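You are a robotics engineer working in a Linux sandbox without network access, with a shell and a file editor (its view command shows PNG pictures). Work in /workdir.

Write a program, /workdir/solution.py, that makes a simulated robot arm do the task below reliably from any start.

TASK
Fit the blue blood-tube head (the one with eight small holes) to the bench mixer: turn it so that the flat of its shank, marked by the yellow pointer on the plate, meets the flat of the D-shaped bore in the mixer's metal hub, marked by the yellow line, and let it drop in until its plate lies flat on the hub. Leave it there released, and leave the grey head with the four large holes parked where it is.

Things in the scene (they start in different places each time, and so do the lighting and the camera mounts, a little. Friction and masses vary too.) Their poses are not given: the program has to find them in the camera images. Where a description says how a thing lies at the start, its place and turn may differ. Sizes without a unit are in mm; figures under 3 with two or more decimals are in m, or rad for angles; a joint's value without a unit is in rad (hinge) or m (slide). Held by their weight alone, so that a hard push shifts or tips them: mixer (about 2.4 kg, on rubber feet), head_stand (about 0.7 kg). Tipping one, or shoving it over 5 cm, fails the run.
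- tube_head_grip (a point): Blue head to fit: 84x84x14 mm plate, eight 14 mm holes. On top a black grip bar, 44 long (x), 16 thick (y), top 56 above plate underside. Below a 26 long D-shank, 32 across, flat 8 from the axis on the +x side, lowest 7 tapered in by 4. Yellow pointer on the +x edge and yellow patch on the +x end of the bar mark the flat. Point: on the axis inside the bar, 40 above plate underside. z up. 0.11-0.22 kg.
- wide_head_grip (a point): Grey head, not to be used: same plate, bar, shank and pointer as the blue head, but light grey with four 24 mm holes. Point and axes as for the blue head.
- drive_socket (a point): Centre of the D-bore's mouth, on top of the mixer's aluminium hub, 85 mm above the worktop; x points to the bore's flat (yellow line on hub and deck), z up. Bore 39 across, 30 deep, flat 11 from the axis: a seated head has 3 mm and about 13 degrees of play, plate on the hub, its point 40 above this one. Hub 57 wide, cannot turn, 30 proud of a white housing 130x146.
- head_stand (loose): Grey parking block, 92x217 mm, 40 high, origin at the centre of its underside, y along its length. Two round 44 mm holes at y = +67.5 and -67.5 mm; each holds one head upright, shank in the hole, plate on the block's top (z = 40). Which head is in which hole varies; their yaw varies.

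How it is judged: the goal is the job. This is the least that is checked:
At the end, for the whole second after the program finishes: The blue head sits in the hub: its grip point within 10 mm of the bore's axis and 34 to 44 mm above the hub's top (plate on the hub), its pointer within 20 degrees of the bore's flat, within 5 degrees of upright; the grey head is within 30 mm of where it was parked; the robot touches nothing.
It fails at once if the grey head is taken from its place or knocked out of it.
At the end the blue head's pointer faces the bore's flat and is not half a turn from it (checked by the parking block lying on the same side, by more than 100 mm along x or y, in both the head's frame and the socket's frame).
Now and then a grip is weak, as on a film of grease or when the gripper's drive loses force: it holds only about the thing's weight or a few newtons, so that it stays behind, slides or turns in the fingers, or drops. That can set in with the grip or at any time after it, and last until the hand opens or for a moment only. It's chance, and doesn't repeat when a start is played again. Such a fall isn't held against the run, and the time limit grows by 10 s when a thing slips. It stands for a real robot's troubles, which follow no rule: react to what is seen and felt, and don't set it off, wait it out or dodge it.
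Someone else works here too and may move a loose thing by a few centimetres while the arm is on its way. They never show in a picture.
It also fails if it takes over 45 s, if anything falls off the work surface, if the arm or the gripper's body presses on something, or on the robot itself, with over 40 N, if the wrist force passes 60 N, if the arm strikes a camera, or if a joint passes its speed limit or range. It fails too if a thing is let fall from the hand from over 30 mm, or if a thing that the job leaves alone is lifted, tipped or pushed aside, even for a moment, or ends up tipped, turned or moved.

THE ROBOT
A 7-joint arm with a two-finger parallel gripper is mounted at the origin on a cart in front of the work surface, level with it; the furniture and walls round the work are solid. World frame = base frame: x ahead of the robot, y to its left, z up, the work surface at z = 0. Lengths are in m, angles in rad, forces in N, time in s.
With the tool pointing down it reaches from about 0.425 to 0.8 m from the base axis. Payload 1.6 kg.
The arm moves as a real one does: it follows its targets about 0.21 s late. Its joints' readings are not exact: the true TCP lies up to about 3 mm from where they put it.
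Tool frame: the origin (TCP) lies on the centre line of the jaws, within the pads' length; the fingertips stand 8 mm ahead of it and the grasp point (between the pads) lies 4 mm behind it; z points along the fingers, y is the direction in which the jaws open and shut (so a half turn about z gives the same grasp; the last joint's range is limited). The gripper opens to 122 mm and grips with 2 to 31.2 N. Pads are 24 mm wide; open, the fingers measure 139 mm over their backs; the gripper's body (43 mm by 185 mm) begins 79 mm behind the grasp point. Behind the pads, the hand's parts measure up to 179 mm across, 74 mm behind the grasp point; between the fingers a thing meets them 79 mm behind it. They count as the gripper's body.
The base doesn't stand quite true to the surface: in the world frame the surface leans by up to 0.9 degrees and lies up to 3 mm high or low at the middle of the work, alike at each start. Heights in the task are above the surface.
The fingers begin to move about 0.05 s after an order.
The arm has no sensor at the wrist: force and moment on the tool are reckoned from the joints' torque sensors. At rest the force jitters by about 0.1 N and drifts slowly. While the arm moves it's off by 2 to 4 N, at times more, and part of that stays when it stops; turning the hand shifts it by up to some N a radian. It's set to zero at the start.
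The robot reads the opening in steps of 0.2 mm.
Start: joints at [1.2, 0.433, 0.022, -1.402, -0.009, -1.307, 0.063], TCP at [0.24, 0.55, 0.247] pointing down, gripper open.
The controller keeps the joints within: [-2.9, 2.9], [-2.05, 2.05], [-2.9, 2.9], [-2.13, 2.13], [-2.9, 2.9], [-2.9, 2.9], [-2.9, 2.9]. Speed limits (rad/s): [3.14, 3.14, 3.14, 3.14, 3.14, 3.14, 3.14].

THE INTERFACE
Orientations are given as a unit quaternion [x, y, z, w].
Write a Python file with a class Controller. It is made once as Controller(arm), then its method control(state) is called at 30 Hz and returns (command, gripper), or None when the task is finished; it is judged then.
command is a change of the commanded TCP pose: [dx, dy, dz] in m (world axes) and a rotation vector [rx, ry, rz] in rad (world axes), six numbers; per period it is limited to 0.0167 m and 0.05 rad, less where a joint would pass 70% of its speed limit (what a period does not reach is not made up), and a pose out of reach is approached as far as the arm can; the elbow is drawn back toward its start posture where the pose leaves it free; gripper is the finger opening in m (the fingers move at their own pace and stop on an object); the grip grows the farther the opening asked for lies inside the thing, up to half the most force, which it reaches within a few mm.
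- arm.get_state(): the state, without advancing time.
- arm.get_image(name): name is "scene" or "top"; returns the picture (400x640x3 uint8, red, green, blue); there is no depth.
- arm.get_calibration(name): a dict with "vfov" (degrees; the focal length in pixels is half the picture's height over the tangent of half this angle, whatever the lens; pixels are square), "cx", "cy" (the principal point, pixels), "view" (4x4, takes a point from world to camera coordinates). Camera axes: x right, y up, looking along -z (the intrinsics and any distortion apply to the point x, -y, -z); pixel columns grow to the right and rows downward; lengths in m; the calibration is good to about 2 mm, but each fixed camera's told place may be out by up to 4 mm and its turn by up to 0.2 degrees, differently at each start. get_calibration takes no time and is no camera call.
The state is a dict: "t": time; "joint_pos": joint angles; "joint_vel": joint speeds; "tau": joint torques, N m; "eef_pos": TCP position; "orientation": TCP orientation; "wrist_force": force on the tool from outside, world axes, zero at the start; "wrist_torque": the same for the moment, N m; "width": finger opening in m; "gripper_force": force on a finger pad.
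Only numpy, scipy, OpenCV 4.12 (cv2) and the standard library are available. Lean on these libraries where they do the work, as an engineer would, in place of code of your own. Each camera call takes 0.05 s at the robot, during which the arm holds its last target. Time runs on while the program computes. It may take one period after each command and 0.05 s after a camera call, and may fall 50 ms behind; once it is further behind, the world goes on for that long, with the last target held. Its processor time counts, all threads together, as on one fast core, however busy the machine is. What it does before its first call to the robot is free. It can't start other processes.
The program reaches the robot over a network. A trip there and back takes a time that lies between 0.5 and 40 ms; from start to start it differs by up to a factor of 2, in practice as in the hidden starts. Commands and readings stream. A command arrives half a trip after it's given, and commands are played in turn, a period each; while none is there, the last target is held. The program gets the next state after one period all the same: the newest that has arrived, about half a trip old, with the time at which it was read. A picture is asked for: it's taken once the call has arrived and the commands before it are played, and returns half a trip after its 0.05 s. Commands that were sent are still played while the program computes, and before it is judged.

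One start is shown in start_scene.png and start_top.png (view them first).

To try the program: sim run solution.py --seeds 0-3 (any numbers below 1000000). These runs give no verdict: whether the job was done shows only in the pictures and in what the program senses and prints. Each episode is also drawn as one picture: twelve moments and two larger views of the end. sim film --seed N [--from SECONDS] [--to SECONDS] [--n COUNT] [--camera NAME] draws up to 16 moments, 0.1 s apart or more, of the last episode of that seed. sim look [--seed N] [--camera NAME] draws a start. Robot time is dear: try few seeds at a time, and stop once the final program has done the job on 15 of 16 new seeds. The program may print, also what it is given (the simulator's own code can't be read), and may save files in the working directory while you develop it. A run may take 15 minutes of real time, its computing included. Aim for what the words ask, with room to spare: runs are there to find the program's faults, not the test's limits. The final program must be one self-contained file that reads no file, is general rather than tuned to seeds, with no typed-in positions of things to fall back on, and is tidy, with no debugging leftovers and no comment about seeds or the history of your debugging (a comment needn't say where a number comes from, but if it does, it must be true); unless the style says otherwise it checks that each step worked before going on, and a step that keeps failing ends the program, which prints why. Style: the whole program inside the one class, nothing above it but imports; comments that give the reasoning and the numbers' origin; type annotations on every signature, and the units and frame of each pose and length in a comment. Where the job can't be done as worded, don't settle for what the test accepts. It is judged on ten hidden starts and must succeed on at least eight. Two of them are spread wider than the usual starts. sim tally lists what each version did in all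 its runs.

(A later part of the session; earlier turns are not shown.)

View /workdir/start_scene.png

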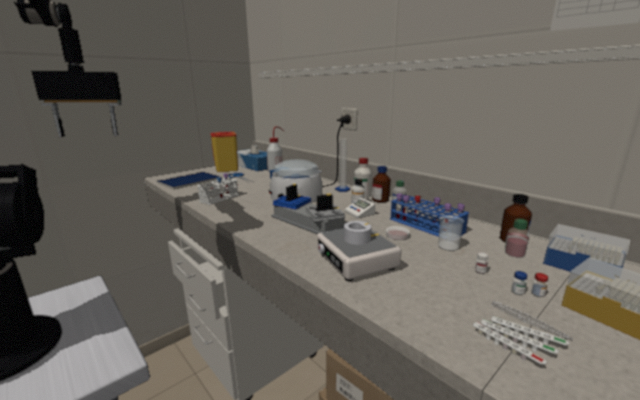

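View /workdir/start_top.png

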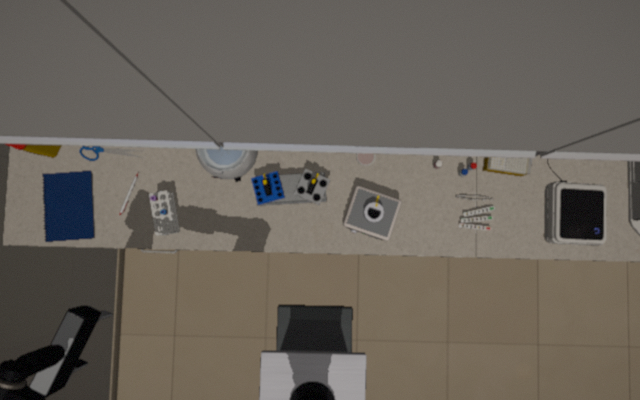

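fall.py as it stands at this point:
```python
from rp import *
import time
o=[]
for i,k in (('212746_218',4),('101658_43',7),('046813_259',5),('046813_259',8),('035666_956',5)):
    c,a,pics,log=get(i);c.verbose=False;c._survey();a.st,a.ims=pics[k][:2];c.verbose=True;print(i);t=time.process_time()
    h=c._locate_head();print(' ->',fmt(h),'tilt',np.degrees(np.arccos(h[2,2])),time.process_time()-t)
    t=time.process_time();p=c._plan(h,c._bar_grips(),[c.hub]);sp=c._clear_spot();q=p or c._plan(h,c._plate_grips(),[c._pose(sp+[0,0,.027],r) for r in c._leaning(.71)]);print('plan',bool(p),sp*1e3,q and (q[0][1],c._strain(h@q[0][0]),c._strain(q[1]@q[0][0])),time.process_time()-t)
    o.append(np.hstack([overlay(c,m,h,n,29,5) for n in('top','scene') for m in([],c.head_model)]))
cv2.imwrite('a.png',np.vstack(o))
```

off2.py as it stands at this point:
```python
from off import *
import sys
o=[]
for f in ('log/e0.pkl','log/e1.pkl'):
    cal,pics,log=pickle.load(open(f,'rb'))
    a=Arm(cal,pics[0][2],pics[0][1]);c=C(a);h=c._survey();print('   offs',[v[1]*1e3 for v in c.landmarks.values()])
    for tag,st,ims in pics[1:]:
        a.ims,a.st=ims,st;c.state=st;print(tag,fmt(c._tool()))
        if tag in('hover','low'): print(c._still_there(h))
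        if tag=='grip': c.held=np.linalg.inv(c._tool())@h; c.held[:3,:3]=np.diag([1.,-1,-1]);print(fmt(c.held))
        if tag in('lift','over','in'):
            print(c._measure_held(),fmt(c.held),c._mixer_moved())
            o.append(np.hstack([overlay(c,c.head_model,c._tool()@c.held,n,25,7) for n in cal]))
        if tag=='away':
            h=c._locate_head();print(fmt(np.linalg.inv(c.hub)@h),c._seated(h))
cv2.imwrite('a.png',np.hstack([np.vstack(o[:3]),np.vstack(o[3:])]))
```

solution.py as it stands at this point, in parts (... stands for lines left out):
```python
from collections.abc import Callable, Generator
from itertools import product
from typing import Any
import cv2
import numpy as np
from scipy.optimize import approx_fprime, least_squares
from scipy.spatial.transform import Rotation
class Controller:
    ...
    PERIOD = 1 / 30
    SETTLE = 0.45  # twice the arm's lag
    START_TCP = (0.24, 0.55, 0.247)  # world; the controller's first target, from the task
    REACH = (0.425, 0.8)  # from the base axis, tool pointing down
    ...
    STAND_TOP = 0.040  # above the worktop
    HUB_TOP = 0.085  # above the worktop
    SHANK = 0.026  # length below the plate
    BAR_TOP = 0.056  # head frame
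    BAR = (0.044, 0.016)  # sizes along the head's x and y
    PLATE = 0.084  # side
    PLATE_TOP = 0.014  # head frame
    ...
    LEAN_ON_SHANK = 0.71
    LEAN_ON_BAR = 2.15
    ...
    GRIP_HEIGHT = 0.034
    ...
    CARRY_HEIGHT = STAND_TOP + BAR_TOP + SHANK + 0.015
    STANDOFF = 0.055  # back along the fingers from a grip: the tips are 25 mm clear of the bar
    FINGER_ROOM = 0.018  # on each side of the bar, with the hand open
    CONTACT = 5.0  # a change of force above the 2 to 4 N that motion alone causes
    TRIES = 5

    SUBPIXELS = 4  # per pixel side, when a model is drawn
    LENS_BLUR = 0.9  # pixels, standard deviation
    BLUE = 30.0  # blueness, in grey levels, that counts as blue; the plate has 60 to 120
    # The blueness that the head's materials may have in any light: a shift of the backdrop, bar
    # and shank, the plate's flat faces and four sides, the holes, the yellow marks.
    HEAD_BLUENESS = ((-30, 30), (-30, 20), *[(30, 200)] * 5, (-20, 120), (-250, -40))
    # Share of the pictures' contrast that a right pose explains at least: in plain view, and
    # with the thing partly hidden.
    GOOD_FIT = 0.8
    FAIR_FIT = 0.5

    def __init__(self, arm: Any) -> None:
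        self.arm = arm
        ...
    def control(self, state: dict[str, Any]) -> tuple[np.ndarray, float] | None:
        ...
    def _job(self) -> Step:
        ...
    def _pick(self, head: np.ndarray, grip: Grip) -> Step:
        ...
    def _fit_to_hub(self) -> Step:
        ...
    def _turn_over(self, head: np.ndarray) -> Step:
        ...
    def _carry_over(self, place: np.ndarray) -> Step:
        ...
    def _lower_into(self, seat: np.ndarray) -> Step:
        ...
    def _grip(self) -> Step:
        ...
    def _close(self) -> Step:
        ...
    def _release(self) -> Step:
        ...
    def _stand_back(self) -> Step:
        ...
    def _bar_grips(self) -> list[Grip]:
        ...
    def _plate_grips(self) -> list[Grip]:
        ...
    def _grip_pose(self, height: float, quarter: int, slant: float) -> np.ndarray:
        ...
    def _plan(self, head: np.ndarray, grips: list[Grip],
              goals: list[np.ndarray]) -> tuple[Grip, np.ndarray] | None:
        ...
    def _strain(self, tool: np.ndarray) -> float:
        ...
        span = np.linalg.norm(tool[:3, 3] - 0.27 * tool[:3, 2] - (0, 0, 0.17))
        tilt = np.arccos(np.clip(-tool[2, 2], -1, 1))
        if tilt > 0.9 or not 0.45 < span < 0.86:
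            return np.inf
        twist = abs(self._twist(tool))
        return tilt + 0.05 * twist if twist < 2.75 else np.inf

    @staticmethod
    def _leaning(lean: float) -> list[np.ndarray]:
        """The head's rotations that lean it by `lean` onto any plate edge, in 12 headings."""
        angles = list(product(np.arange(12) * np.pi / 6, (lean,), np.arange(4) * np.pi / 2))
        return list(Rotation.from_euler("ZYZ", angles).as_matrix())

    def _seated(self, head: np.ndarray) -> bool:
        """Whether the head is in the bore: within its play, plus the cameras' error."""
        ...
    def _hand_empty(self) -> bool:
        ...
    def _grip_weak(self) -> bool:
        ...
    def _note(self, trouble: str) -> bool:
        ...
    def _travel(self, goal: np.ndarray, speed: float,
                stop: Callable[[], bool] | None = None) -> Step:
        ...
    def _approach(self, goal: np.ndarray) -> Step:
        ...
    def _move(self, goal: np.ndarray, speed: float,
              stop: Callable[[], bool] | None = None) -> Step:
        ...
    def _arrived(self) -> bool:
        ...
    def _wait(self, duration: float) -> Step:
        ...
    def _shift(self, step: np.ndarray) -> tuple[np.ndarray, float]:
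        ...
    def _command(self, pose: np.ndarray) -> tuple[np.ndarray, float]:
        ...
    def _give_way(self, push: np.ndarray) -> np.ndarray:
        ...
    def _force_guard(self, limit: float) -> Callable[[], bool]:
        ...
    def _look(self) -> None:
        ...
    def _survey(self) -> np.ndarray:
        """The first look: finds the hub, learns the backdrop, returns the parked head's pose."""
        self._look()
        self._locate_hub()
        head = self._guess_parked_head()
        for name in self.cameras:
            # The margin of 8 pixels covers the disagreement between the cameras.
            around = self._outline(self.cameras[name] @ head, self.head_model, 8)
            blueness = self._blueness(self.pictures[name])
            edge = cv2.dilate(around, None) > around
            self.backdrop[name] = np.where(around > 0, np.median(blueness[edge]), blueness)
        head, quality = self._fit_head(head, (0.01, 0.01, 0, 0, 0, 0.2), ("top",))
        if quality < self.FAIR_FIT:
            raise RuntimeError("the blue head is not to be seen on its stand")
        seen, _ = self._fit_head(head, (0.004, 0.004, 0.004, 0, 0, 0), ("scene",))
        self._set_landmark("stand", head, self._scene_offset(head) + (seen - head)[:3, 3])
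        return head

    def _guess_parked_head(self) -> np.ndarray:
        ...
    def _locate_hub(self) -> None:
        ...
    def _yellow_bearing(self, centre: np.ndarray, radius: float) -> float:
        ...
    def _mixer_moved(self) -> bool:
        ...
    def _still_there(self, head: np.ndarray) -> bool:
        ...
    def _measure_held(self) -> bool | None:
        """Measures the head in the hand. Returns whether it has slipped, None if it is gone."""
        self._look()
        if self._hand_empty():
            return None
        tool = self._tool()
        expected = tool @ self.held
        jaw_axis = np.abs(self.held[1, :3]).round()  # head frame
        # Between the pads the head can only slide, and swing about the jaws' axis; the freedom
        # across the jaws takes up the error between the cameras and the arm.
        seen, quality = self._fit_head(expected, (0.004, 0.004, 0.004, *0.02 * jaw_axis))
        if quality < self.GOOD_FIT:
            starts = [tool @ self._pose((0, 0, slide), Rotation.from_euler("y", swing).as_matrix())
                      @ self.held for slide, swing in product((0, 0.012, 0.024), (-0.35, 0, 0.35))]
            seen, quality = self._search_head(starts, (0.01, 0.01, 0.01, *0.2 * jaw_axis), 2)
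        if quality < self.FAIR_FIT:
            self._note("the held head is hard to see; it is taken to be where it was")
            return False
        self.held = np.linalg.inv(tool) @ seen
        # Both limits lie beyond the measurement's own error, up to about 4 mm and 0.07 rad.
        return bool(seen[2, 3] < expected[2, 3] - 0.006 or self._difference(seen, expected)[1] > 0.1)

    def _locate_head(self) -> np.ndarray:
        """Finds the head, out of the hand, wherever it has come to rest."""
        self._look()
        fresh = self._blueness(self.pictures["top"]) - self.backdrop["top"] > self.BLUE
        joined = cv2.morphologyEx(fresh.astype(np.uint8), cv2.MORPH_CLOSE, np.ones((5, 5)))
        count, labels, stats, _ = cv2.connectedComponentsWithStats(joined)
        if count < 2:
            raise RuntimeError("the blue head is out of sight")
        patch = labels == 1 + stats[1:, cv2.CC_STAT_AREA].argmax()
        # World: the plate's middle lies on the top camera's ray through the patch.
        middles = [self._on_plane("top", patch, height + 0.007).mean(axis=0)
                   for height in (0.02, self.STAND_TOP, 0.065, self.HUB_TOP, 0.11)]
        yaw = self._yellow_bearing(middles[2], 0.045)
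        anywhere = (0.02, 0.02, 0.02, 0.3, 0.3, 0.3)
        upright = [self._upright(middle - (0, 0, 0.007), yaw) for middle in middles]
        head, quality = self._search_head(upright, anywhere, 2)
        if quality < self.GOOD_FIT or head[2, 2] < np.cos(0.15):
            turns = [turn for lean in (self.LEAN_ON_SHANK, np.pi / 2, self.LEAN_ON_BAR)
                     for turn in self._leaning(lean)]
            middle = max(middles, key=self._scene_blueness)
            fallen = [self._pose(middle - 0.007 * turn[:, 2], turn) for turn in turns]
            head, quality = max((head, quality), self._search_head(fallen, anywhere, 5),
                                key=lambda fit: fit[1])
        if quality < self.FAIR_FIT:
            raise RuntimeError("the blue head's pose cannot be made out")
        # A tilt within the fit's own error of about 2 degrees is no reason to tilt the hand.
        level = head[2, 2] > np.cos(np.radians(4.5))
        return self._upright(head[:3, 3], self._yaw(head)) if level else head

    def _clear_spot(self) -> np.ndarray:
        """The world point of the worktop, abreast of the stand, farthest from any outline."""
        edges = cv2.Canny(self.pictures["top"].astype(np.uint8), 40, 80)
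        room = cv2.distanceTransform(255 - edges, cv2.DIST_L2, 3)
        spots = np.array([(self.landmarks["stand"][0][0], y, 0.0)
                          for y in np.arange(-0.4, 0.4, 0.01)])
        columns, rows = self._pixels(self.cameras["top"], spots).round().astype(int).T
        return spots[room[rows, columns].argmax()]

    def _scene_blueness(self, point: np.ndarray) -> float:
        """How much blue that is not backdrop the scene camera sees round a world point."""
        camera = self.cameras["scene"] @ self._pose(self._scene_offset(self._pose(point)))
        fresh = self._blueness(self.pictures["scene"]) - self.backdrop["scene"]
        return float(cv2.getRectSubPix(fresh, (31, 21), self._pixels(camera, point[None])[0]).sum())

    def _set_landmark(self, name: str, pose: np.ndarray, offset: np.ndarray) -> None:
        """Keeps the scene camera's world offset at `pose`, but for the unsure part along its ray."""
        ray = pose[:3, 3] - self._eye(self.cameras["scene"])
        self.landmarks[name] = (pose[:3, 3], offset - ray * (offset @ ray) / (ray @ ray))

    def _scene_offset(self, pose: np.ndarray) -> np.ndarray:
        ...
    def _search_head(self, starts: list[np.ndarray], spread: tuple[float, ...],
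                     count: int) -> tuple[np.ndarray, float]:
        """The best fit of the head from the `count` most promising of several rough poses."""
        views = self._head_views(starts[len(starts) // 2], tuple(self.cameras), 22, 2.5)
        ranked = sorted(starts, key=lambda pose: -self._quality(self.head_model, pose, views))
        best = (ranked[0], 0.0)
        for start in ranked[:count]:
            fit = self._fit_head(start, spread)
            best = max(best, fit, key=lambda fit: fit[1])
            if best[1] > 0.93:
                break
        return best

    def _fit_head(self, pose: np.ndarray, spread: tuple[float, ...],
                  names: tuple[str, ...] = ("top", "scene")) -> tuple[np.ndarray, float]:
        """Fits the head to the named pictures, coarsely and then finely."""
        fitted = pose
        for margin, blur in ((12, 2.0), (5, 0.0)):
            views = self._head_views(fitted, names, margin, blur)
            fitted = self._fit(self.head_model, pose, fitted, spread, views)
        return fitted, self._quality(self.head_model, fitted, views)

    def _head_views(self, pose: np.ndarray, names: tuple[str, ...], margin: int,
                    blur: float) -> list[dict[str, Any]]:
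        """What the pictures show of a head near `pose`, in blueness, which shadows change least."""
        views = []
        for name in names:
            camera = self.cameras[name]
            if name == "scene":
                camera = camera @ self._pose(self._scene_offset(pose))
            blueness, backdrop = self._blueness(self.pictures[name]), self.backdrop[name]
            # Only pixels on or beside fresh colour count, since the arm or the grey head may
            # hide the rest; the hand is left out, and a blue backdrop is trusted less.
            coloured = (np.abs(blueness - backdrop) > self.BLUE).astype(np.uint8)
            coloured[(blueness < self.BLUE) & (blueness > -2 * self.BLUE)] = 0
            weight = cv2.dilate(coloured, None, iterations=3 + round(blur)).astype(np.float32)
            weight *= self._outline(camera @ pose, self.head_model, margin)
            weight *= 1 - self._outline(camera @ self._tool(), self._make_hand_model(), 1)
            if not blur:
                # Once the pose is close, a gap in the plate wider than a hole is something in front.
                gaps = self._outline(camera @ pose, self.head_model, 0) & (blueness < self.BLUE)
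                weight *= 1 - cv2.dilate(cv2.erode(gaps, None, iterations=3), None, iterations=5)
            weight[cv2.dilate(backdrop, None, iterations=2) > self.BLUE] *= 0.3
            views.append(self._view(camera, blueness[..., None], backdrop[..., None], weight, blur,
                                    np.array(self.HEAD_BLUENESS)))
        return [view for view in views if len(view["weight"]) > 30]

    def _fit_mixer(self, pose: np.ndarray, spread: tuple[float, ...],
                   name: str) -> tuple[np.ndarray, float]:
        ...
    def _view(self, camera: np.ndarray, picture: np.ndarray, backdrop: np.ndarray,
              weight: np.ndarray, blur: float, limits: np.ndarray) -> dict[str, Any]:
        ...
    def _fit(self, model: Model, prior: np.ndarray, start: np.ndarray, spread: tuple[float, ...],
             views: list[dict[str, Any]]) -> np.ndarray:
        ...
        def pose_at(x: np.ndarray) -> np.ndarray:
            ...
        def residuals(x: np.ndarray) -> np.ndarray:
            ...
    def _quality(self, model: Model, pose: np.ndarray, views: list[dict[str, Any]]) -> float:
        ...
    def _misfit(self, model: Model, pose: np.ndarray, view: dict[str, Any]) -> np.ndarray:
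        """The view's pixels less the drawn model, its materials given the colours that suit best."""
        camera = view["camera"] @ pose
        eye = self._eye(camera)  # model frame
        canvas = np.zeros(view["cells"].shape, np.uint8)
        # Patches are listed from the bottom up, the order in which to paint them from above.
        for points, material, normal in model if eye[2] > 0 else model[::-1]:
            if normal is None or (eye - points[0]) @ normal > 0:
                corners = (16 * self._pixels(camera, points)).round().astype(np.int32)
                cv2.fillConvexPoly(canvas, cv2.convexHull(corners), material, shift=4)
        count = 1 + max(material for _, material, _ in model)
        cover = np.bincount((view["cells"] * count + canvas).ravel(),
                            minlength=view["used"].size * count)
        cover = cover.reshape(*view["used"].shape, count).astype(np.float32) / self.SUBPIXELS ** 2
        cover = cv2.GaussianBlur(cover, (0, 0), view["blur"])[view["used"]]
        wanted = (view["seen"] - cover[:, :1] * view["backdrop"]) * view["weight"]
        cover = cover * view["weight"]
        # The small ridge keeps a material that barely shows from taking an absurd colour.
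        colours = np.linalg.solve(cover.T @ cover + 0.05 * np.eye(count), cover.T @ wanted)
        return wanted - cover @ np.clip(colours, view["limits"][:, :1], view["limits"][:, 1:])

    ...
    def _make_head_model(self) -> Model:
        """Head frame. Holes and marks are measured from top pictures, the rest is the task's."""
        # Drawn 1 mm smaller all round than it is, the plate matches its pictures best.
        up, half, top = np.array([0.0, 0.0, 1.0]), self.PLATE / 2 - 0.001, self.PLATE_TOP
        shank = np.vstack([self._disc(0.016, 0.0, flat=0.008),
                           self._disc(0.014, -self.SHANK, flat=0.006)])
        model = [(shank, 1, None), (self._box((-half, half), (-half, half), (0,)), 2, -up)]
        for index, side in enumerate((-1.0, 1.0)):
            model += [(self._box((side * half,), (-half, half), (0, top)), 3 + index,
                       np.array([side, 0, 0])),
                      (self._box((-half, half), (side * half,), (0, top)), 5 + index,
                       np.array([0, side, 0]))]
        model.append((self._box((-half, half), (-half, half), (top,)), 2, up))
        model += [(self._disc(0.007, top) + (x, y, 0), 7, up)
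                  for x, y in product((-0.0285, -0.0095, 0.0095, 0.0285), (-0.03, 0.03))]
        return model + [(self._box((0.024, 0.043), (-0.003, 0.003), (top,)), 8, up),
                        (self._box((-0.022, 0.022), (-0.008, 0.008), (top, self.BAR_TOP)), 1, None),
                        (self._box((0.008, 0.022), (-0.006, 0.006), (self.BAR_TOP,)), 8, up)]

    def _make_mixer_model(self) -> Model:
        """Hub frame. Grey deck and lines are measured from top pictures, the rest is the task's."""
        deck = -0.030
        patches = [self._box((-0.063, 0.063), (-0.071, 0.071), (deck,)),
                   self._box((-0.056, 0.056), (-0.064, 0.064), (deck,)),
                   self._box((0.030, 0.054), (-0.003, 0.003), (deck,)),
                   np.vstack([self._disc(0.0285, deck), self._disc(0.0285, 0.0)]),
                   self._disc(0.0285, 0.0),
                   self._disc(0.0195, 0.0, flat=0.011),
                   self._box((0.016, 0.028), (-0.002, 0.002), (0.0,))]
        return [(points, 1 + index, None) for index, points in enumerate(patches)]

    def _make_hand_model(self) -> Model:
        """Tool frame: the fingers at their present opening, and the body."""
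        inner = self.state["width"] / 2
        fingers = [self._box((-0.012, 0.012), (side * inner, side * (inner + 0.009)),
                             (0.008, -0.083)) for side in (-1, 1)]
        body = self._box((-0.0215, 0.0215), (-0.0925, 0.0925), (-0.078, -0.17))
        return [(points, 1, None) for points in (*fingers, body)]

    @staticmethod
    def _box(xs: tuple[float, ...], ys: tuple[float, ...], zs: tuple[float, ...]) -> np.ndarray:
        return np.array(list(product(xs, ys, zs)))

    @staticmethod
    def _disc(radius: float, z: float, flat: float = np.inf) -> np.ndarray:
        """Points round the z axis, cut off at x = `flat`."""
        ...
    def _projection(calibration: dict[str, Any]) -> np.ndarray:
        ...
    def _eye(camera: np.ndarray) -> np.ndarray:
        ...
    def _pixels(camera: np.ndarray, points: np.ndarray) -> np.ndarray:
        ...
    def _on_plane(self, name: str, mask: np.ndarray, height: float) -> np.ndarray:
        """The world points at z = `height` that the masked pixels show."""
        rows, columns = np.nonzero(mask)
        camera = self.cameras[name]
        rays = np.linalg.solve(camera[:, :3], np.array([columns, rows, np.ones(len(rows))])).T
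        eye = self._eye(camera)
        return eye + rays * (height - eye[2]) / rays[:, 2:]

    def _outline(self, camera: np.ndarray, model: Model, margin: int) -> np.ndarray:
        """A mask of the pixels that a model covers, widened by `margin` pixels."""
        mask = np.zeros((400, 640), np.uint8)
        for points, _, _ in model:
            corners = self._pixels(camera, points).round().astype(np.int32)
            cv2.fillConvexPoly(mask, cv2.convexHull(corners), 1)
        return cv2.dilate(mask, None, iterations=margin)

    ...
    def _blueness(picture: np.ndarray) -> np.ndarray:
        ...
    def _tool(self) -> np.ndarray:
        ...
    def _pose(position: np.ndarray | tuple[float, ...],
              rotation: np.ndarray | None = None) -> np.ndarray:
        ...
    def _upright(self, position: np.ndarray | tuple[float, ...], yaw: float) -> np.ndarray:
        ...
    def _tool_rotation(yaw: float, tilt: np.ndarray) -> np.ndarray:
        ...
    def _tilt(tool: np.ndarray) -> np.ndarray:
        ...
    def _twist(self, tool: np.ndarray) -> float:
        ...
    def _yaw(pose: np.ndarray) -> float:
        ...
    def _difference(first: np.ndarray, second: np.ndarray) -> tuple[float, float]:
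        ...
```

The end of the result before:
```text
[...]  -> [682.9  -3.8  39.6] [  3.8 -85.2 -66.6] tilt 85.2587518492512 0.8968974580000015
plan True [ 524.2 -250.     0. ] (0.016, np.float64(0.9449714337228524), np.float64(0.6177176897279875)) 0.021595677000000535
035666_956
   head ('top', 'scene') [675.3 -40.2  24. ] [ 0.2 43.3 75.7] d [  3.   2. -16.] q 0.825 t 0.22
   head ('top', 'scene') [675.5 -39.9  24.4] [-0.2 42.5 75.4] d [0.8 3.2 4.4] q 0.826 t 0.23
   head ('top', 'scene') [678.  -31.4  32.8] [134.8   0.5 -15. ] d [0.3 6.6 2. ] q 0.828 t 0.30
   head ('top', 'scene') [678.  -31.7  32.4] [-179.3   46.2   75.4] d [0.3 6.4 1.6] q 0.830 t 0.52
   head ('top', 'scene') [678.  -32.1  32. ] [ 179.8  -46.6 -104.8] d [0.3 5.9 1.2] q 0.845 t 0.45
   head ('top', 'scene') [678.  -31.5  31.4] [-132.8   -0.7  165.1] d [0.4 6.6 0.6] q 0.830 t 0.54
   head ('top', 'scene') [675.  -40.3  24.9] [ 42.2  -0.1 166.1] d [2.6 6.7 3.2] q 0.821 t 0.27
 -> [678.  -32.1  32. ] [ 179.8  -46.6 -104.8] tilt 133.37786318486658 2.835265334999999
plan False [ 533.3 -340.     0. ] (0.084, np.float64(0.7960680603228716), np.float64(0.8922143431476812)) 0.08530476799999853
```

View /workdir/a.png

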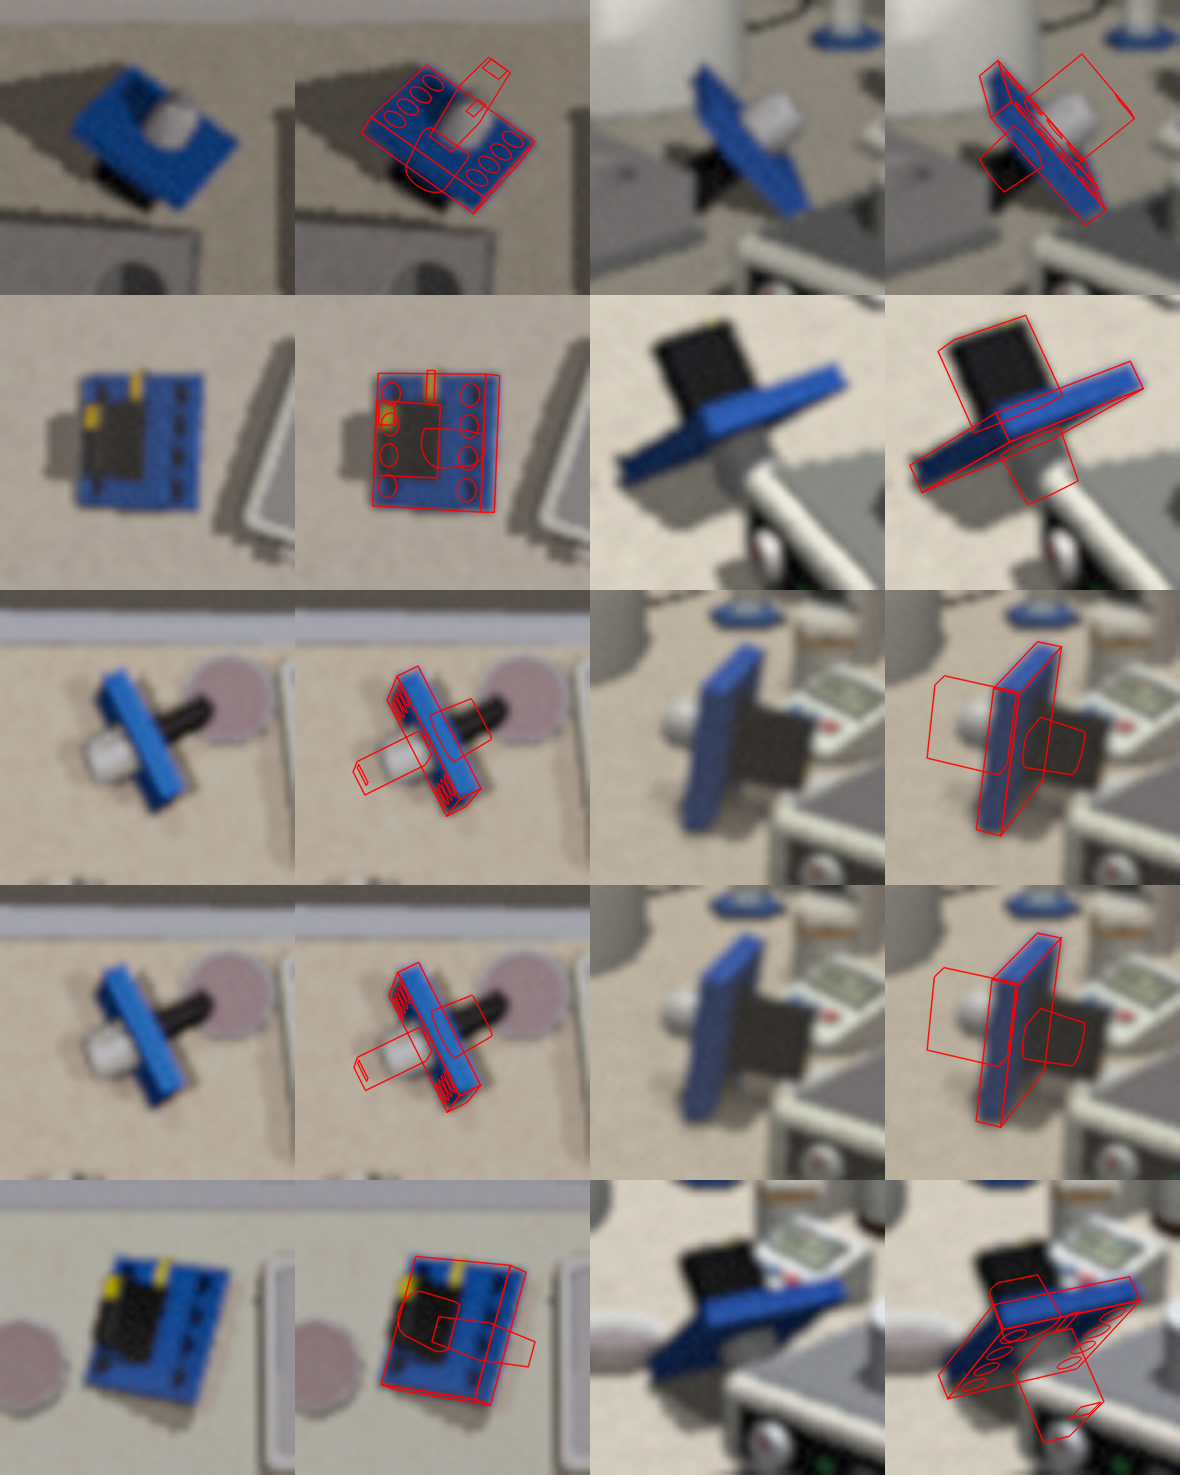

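```bash
cd /workdir; python3 - <<'E'
s=open('solution.py').read()
def rep(a,b):
    global s
    assert s.count(a)==1,a
    s=s.replace(a,b)
def between(a,b,new):
    global s
    i=s.index(a);j=s.index(b,i);s=s[:i]+new+s[j:]
between('''        camera = view["camera"] @ pose''','''        count = 1 + max(''','''        canvas = self._paint(view["camera"] @ pose, model, view["cells"].shape)
''')
between("    def _outline(","    @staticmethod\n    def _blueness",'''    def _paint(self, camera: np.ndarray, model: Model,
               shape: tuple[int, ...] = (400, 640)) -> np.ndarray:
        """The material that each pixel shows, 0 for none. `camera` takes model points to pixels."""
        eye = self._eye(camera)
        canvas = np.zeros(shape, np.uint8)
        # Patches are listed from the bottom up, the order in which to paint them from above.
        for points, material, normal in model if eye[2] > 0 else model[::-1]:
            if normal is None or (eye - points[0]) @ normal > 0:
                corners = (16 * self._pixels(camera, points)).round().astype(np.int32)
                cv2.fillConvexPoly(canvas, cv2.convexHull(corners), material, shift=4)
        return canvas

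    def _outline(self, camera: np.ndarray, model: Model, margin: int) -> np.ndarray:
        """A mask of the pixels that a model covers, widened by `margin` pixels."""
        return cv2.dilate(np.minimum(self._paint(camera, model), 1), None, iterations=margin)

''')
between("        model = [(shank, 1","    def _make_mixer_model",'''        model = [(shank, 1, None), (self._box((-half, half), (-half, half), (0,)), 2, -up)]
        for index, side in enumerate((-1.0, 1.0)):
            model += [(self._box((side * half,), (-half, half), (0, top)), 3 + index,
                       np.array([side, 0, 0])),
                      (self._box((-half, half), (side * half,), (0, top)), 5 + index,
                       np.array([0, side, 0]))]
        model.append((self._box((-half, half), (-half, half), (top,)), 2, up))
        model += [(self._disc(0.007, top) + (x, y, 0), 7, up)
                  for x, y in product((-0.0285, -0.0095, 0.0095, 0.0285), (-0.03, 0.03))]
        pointer = self._box((0.024, 0.043), (-0.003, 0.003), (top,))
        bar = self._box((-0.022, 0.022), (-0.008, 0.008), (top, self.BAR_TOP))
        patch = self._box((0.008, 0.022), (-0.006, 0.006), (self.BAR_TOP,))
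        return model + [(pointer, self.YELLOW, up), (bar, self.BLACK, None), (patch, self.YELLOW, up)]

''')
between("    # The blueness that the head's","    # Share of the",'''    # The head's materials: 0 the backdrop, 1 the shank, 2 to 6 the plate's faces, 7 its holes,
    # then the marks and the bar; and the blueness that each may have in any light.
    YELLOW, BLACK = 8, 9
    HEAD_BLUENESS = ((-30, 30), (-30, 20), *[(30, 200)] * 5, (-20, 120), (-250, -40), (-30, 20))
''')
between('''            head, quality = max((head, quality), self._search_head(fallen''','''        if quality < self.FAIR_FIT:
            raise RuntimeError("the blue head's pose''','''            head, quality = max((head, quality), self._search_head(fallen, anywhere, 3),
                                key=lambda fit: fit[1])
        # The plate looks much the same turned by quarters or upside down; bar and marks do not.
        middle = self._pose((0, 0, self.PLATE_TOP / 2))
        twins = [head @ middle @ self._pose((0, 0, 0), turn) @ np.linalg.inv(middle)
                 for turn in Rotation.create_group("D4").as_matrix()]
        head, quality = self._fit_head(max(twins, key=self._marks_match), anywhere)
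''')
rep('''    def _clear_spot(''','''    def _marks_match(self, head: np.ndarray) -> float:
        """How well the pictures show black and yellow where a head at this pose has them.

        The bar shows under 60 grey levels and the marks under -60 in blueness, in any light seen.
        """
        score = 0.0
        for name, picture in self.pictures.items():
            materials = self._paint(self._camera(name, head) @ head, self.head_model)
            score += np.sum(80 - picture[materials == self.BLACK].max(axis=1))
            score += np.sum(-self._blueness(picture[materials == self.YELLOW]) - 30)
        return float(score)

    def _clear_spot(''')
rep('''        camera = self.cameras["scene"] @ self._pose(self._scene_offset(self._pose(point)))
''','''        camera = self._camera("scene", self._pose(point))
''')
rep('''            camera = self.cameras[name]
            if name == "scene":
                camera = camera @ self._pose(self._scene_offset(pose))
''','''            camera = self._camera(name, pose)
''')
rep('''    def _set_landmark(''','''    def _camera(self, name: str, pose: np.ndarray) -> np.ndarray:
        """A camera's matrix, corrected to agree with the top camera about things near `pose`."""
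        offset = self._scene_offset(pose) if name == "scene" else np.zeros(3)
        return self.cameras[name] @ self._pose(offset)

    def _set_landmark(''')
open('solution.py','w').write(s)
E
OMP_NUM_THREADS=1 python3 fall.py | grep -v "  head"; OMP_NUM_THREADS=1 python3 off2.py | grep -E "True|False"
```

View /workdir/a.png

```text
212746_218
 -> [678.   47.5  39.6] [-127.9    2.    53.2] tilt 127.9063407909746 1.8971454999999997
plan False [ 574.5 -330.     0. ] (0.084, np.float64(0.7687161117394882), np.float64(0.7901122578725668)) 0.18256221100000003
101658_43
 -> [559.6 -93.1  26.4] [-40.4  -1.5  -1.4] tilt 40.466504557986994 2.235267897
plan True [549.6  50.    0. ] (0.044, np.float64(0.3806422771346644), np.float64(0.47476270526511744)) 0.07082178200000033
046813_259
 -> [667.5  26.7  53.2] [133.4  -0.7  26.9] tilt 133.38798511134348 0.7236235219999996
plan False [ 524.2 -250.     0. ] (0.084, np.float64(0.8846843174958164), np.float64(0.8381074778186342)) 0.06176573699999999
046813_259
 -> [677.8   7.9  40.7] [170.5  86.  107.5] tilt 93.96553627031817 0.857699629999999
plan False [ 524.2 -250.     0. ] (0.084, np.float64(0.49518788873238095), np.float64(0.49389951513095937)) 0.1373386019999998
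035666_956
 -> [675.8 -40.4  24.3] [-41.9  -0.7 -14.2] tilt 41.8825300397122 1.4911218799999997
plan True [ 533.3 -340.     0. ] (0.044, np.float64(0.42083528904585593), np.float64(0.4669735083999292)) 0.03145807299999959
True
True
False [ 0.  -1.1 32.4] [180.   -0.1   0. ] False
False [ 2.7 -3.  33.6] [180.   -0.5   0. ] False
False [ 2.1 -3.3 34.1] [180.   -0.6   0. ] False
[2.1 2.6 0.5] [ 0.   0.  -0.4] True
True
True
False [ 1.4 -0.2 33.7] [180.    0.9   0. ] False
False [ 2.5 -0.5 36.8] [180.    1.2   0. ] False
False [ 2.1 -0.2 28. ] [180.    0.1   0. ] False
[ 1.7 -1.4 -0. ] [ 0.   0.  -0.8] True
```

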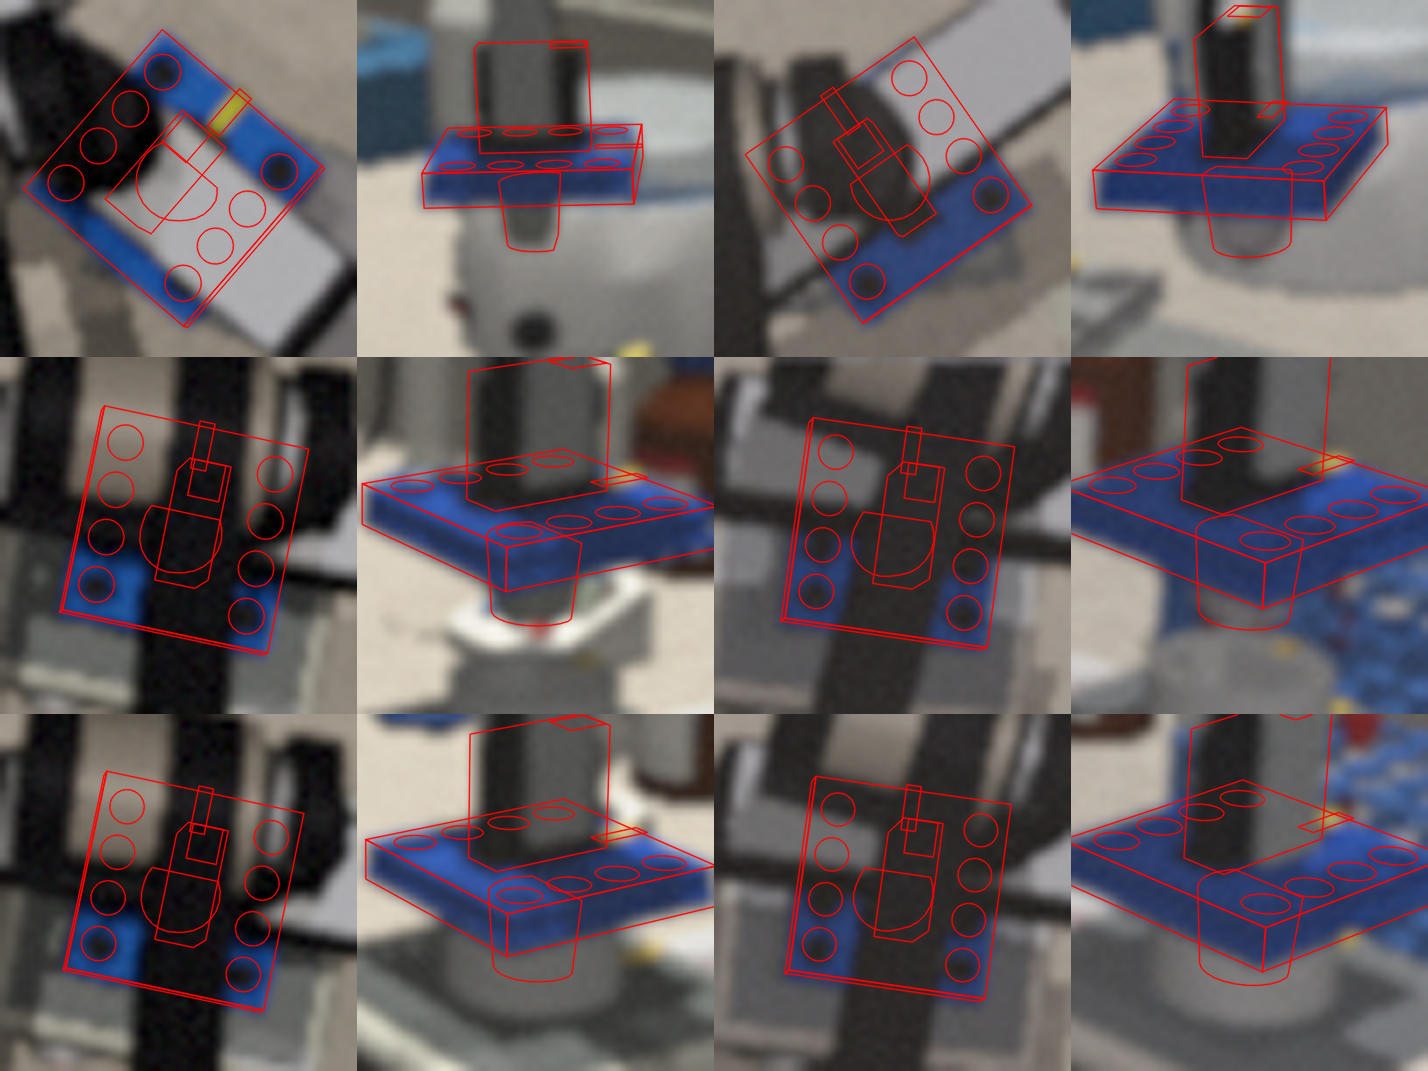

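```bash
cd /workdir; python3 - <<'E'
s=open('solution.py').read()
def rep(a,b):
    global s
    assert s.count(a)==1,a
    s=s.replace(a,b)
def between(a,b,new):
    global s
    i=s.index(a);j=s.index(b,i);s=s[:i]+new+s[j:]
between("        middles = [self._on_plane","        # The plate looks much",'''        middles = [self._on_plane("top", patch, height).mean(axis=0)
                   for height in (0.03, 0.047, 0.07, 0.092, 0.115)]
        middle = self._pose((0, 0, self.PLATE_TOP / 2))  # head frame
        yaw = self._yellow_bearing(middles[2], 0.045)
        likeliest = max(middles, key=self._scene_blueness)
        starts = [self._upright(point, yaw) for point in middles]
        starts += [self._pose(likeliest, turn) for lean in (self.LEAN_ON_SHANK, np.pi / 2,
                                                            self.LEAN_ON_BAR)
                   for turn in self._leaning(lean)]
        anywhere = (0.02, 0.02, 0.02, 0.3, 0.3, 0.3)
        head, _ = self._search_head([start @ np.linalg.inv(middle) for start in starts], anywhere, 5)
''')
rep("        middle = self._pose((0, 0, self.PLATE_TOP / 2))\n","")
between("        views = self._head_views(starts[len","    def _fit_head",'''        # All are judged on the same pixels, or a wrong pose could pass its faults off as hidden.
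        rough, fine = (self._head_views(starts[-1], tuple(self.cameras), 25, blur)
                       for blur in (2.5, 0.5))
        ranked = sorted(starts, key=lambda pose: -self._quality(self.head_model, pose, rough))
        best = (ranked[0], 0.0)
        for start in ranked[:count]:
            pose, _ = self._fit_head(start, spread)
            best = max(best, (pose, self._quality(self.head_model, pose, fine)),
                       key=lambda fit: fit[1])
            if best[1] > 0.9:
                break
        return best

''')
open('solution.py','w').write(s)
E
OMP_NUM_THREADS=1 python3 off2.py | grep -E "True|False";OMP_NUM_THREADS=1 python3 fall.py 
```

View /workdir/a.png

```text
True
True
False [ 0.  -1.1 32.4] [180.   -0.1   0. ] False
False [ 2.7 -3.  33.6] [180.   -0.5   0. ] False
False [ 2.1 -3.3 34.1] [180.   -0.6   0. ] False
[2.1 2.6 0.5] [ 0.   0.  -0.4] True
True
True
False [ 1.4 -0.2 33.7] [180.    0.9   0. ] False
False [ 2.5 -0.5 36.8] [180.    1.2   0. ] False
False [ 2.1 -0.2 28. ] [180.    0.1   0. ] False
[ 1.7 -1.4 -0. ] [ 0.   0.  -0.8] True
212746_218
   head ('top', 'scene') [668.2  53.1  32.7] [ -51.7   -1.3 -127. ] d [ 0.7 -2.9  8. ] q 0.927 t 0.21
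   head ('top', 'scene') [677.8  47.4  40. ] [-127.7    2.2   53. ] d [ 1.2 -3.4  6.1] q 0.964 t 0.19
   head ('top', 'scene') [678.2  47.5  39.1] [-127.6    2.1   53. ] d [ 0.5  0.2 -0.9] q 0.961 t 0.08
 -> [678.2  47.5  39.1] [-127.6    2.1   53. ] tilt 127.5413669336182 1.10082242
plan False [ 574.5 -330.     0. ] (0.084, np.float64(0.7626069966350888), np.float64(0.7901122578725668)) 0.083223936
101658_43
   head ('top', 'scene') [559.8 -93.   26.4] [-40.3  -1.5  -1.2] d [  1.2   6.6 -15.3] q 0.955 t 0.18
   head ('top', 'scene') [559.6 -93.1  26.4] [-40.4  -1.5  -1.4] d [-0.2 -0.1  0. ] q 0.955 t 0.10
 -> [559.6 -93.1  26.4] [-40.4  -1.5  -1.4] tilt 40.466504557986994 0.6056340779999996
plan True [549.6  50.    0. ] (0.044, np.float64(0.3806422771346644), np.float64(0.47476270526511744)) 0.0378167239999998
046813_259
   head ('top', 'scene') [683.8  -3.5  39.7] [ 11.4 -85.1 -74.1] d [-3.2  1.9 -7.3] q 0.950 t 0.22
   head ('top', 'scene') [683.8  -3.5  39.2] [-17.2  85.   99.9] d [-3.2  1.9 -7.8] q 0.953 t 0.17
   head ('top', 'scene') [683.5  -3.   39.6] [-84.2  -0.6  27.2] d [-3.5  2.4 -7.4] q 0.950 t 0.21
   head ('top', 'scene') [677.7   8.2  40.4] [ -94.1    0.6 -152.7] d [-2.3  1.5 -6.6] q 0.963 t 0.17
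   head ('top', 'scene') [677.7   8.   40.8] [170.   85.9 107. ] d [ 0.  -0.2  0.3] q 0.968 t 0.18
 -> [677.7   8.   40.8] [170.   85.9 107. ] tilt 94.01170952693103 1.3683256690000007
plan False [ 524.2 -250.     0. ] (0.084, np.float64(0.49594202767644746), np.float64(0.49389951513095937)) 0.1507161090000002
046813_259
   head ('top', 'scene') [683.5  -3.7  39.6] [  7.1 -85.3 -69.9] d [-3.4  1.6 -7.4] q 0.948 t 0.20
   head ('top', 'scene') [683.5  -4.   39.4] [ -6.8  85.6 110.5] d [-3.4  1.4 -7.6] q 0.950 t 0.15
   head ('top', 'scene') [678.3   8.8  40.5] [ -94.6    1.8 -152.5] d [-1.7  2.  -6.5] q 0.958 t 0.09
   head ('top', 'scene') [683.9  -3.1  39.5] [-84.2  -1.1  27.4] d [-3.1  2.3 -7.5] q 0.953 t 0.13
   head ('top', 'scene') [677.9   8.2  40.9] [-165.9  -85.7  -76.8] d [-2.1  1.4 -6.1] q 0.958 t 0.17
   head ('top', 'scene') [677.8   7.8  41.1] [176.3  86.1 113.5] d [-0.1 -0.4  0.2] q 0.968 t 0.10
 -> [677.8   7.8  41.1] [176.3  86.1 113.5] tilt 93.92917185331969 1.2029361060000001
plan False [ 524.2 -250.     0. ] (0.084, np.float64(0.4942753029191301), np.float64(0.49389951513095937)) 0.10350343499999948
035666_956
   head ('top', 'scene') [677.9 -31.4  33.1] [135.7   0.3 -14.7] d [ 0.6  6.5 -0.7] q 0.850 t 0.17
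   head ('top', 'scene') [678.1 -32.1  31.3] [-179.3   47.    75.2] d [ 0.8  5.8 -2.5] q 0.836 t 0.15
   head ('top', 'scene') [675.1 -40.4  24.1] [ 42.5   0.2 166.1] d [ 3.1  6.5 -0.6] q 0.822 t 0.10
   head ('top', 'scene') [677.9 -31.7  32.2] [-134.5   -0.6  165.2] d [ 0.6  6.2 -1.6] q 0.841 t 0.20
   head ('top', 'scene') [678.  -32.2  31.3] [ 179.8  -46.9 -104.7] d [ 0.7  5.7 -2.5] q 0.845 t 0.18
   head ('top', 'scene') [675.9 -40.4  24.3] [-41.4  -1.  -14.1] d [0.8 0.1 0.2] q 0.937 t 0.09
 -> [675.9 -40.4  24.3] [-41.4  -1.  -14.1] tilt 41.4255658318572 1.2134841470000008
plan True [ 533.3 -340.     0. ] (0.044, np.float64(0.41290266219161326), np.float64(0.4669735083999292)) 0.031101053000000434
```

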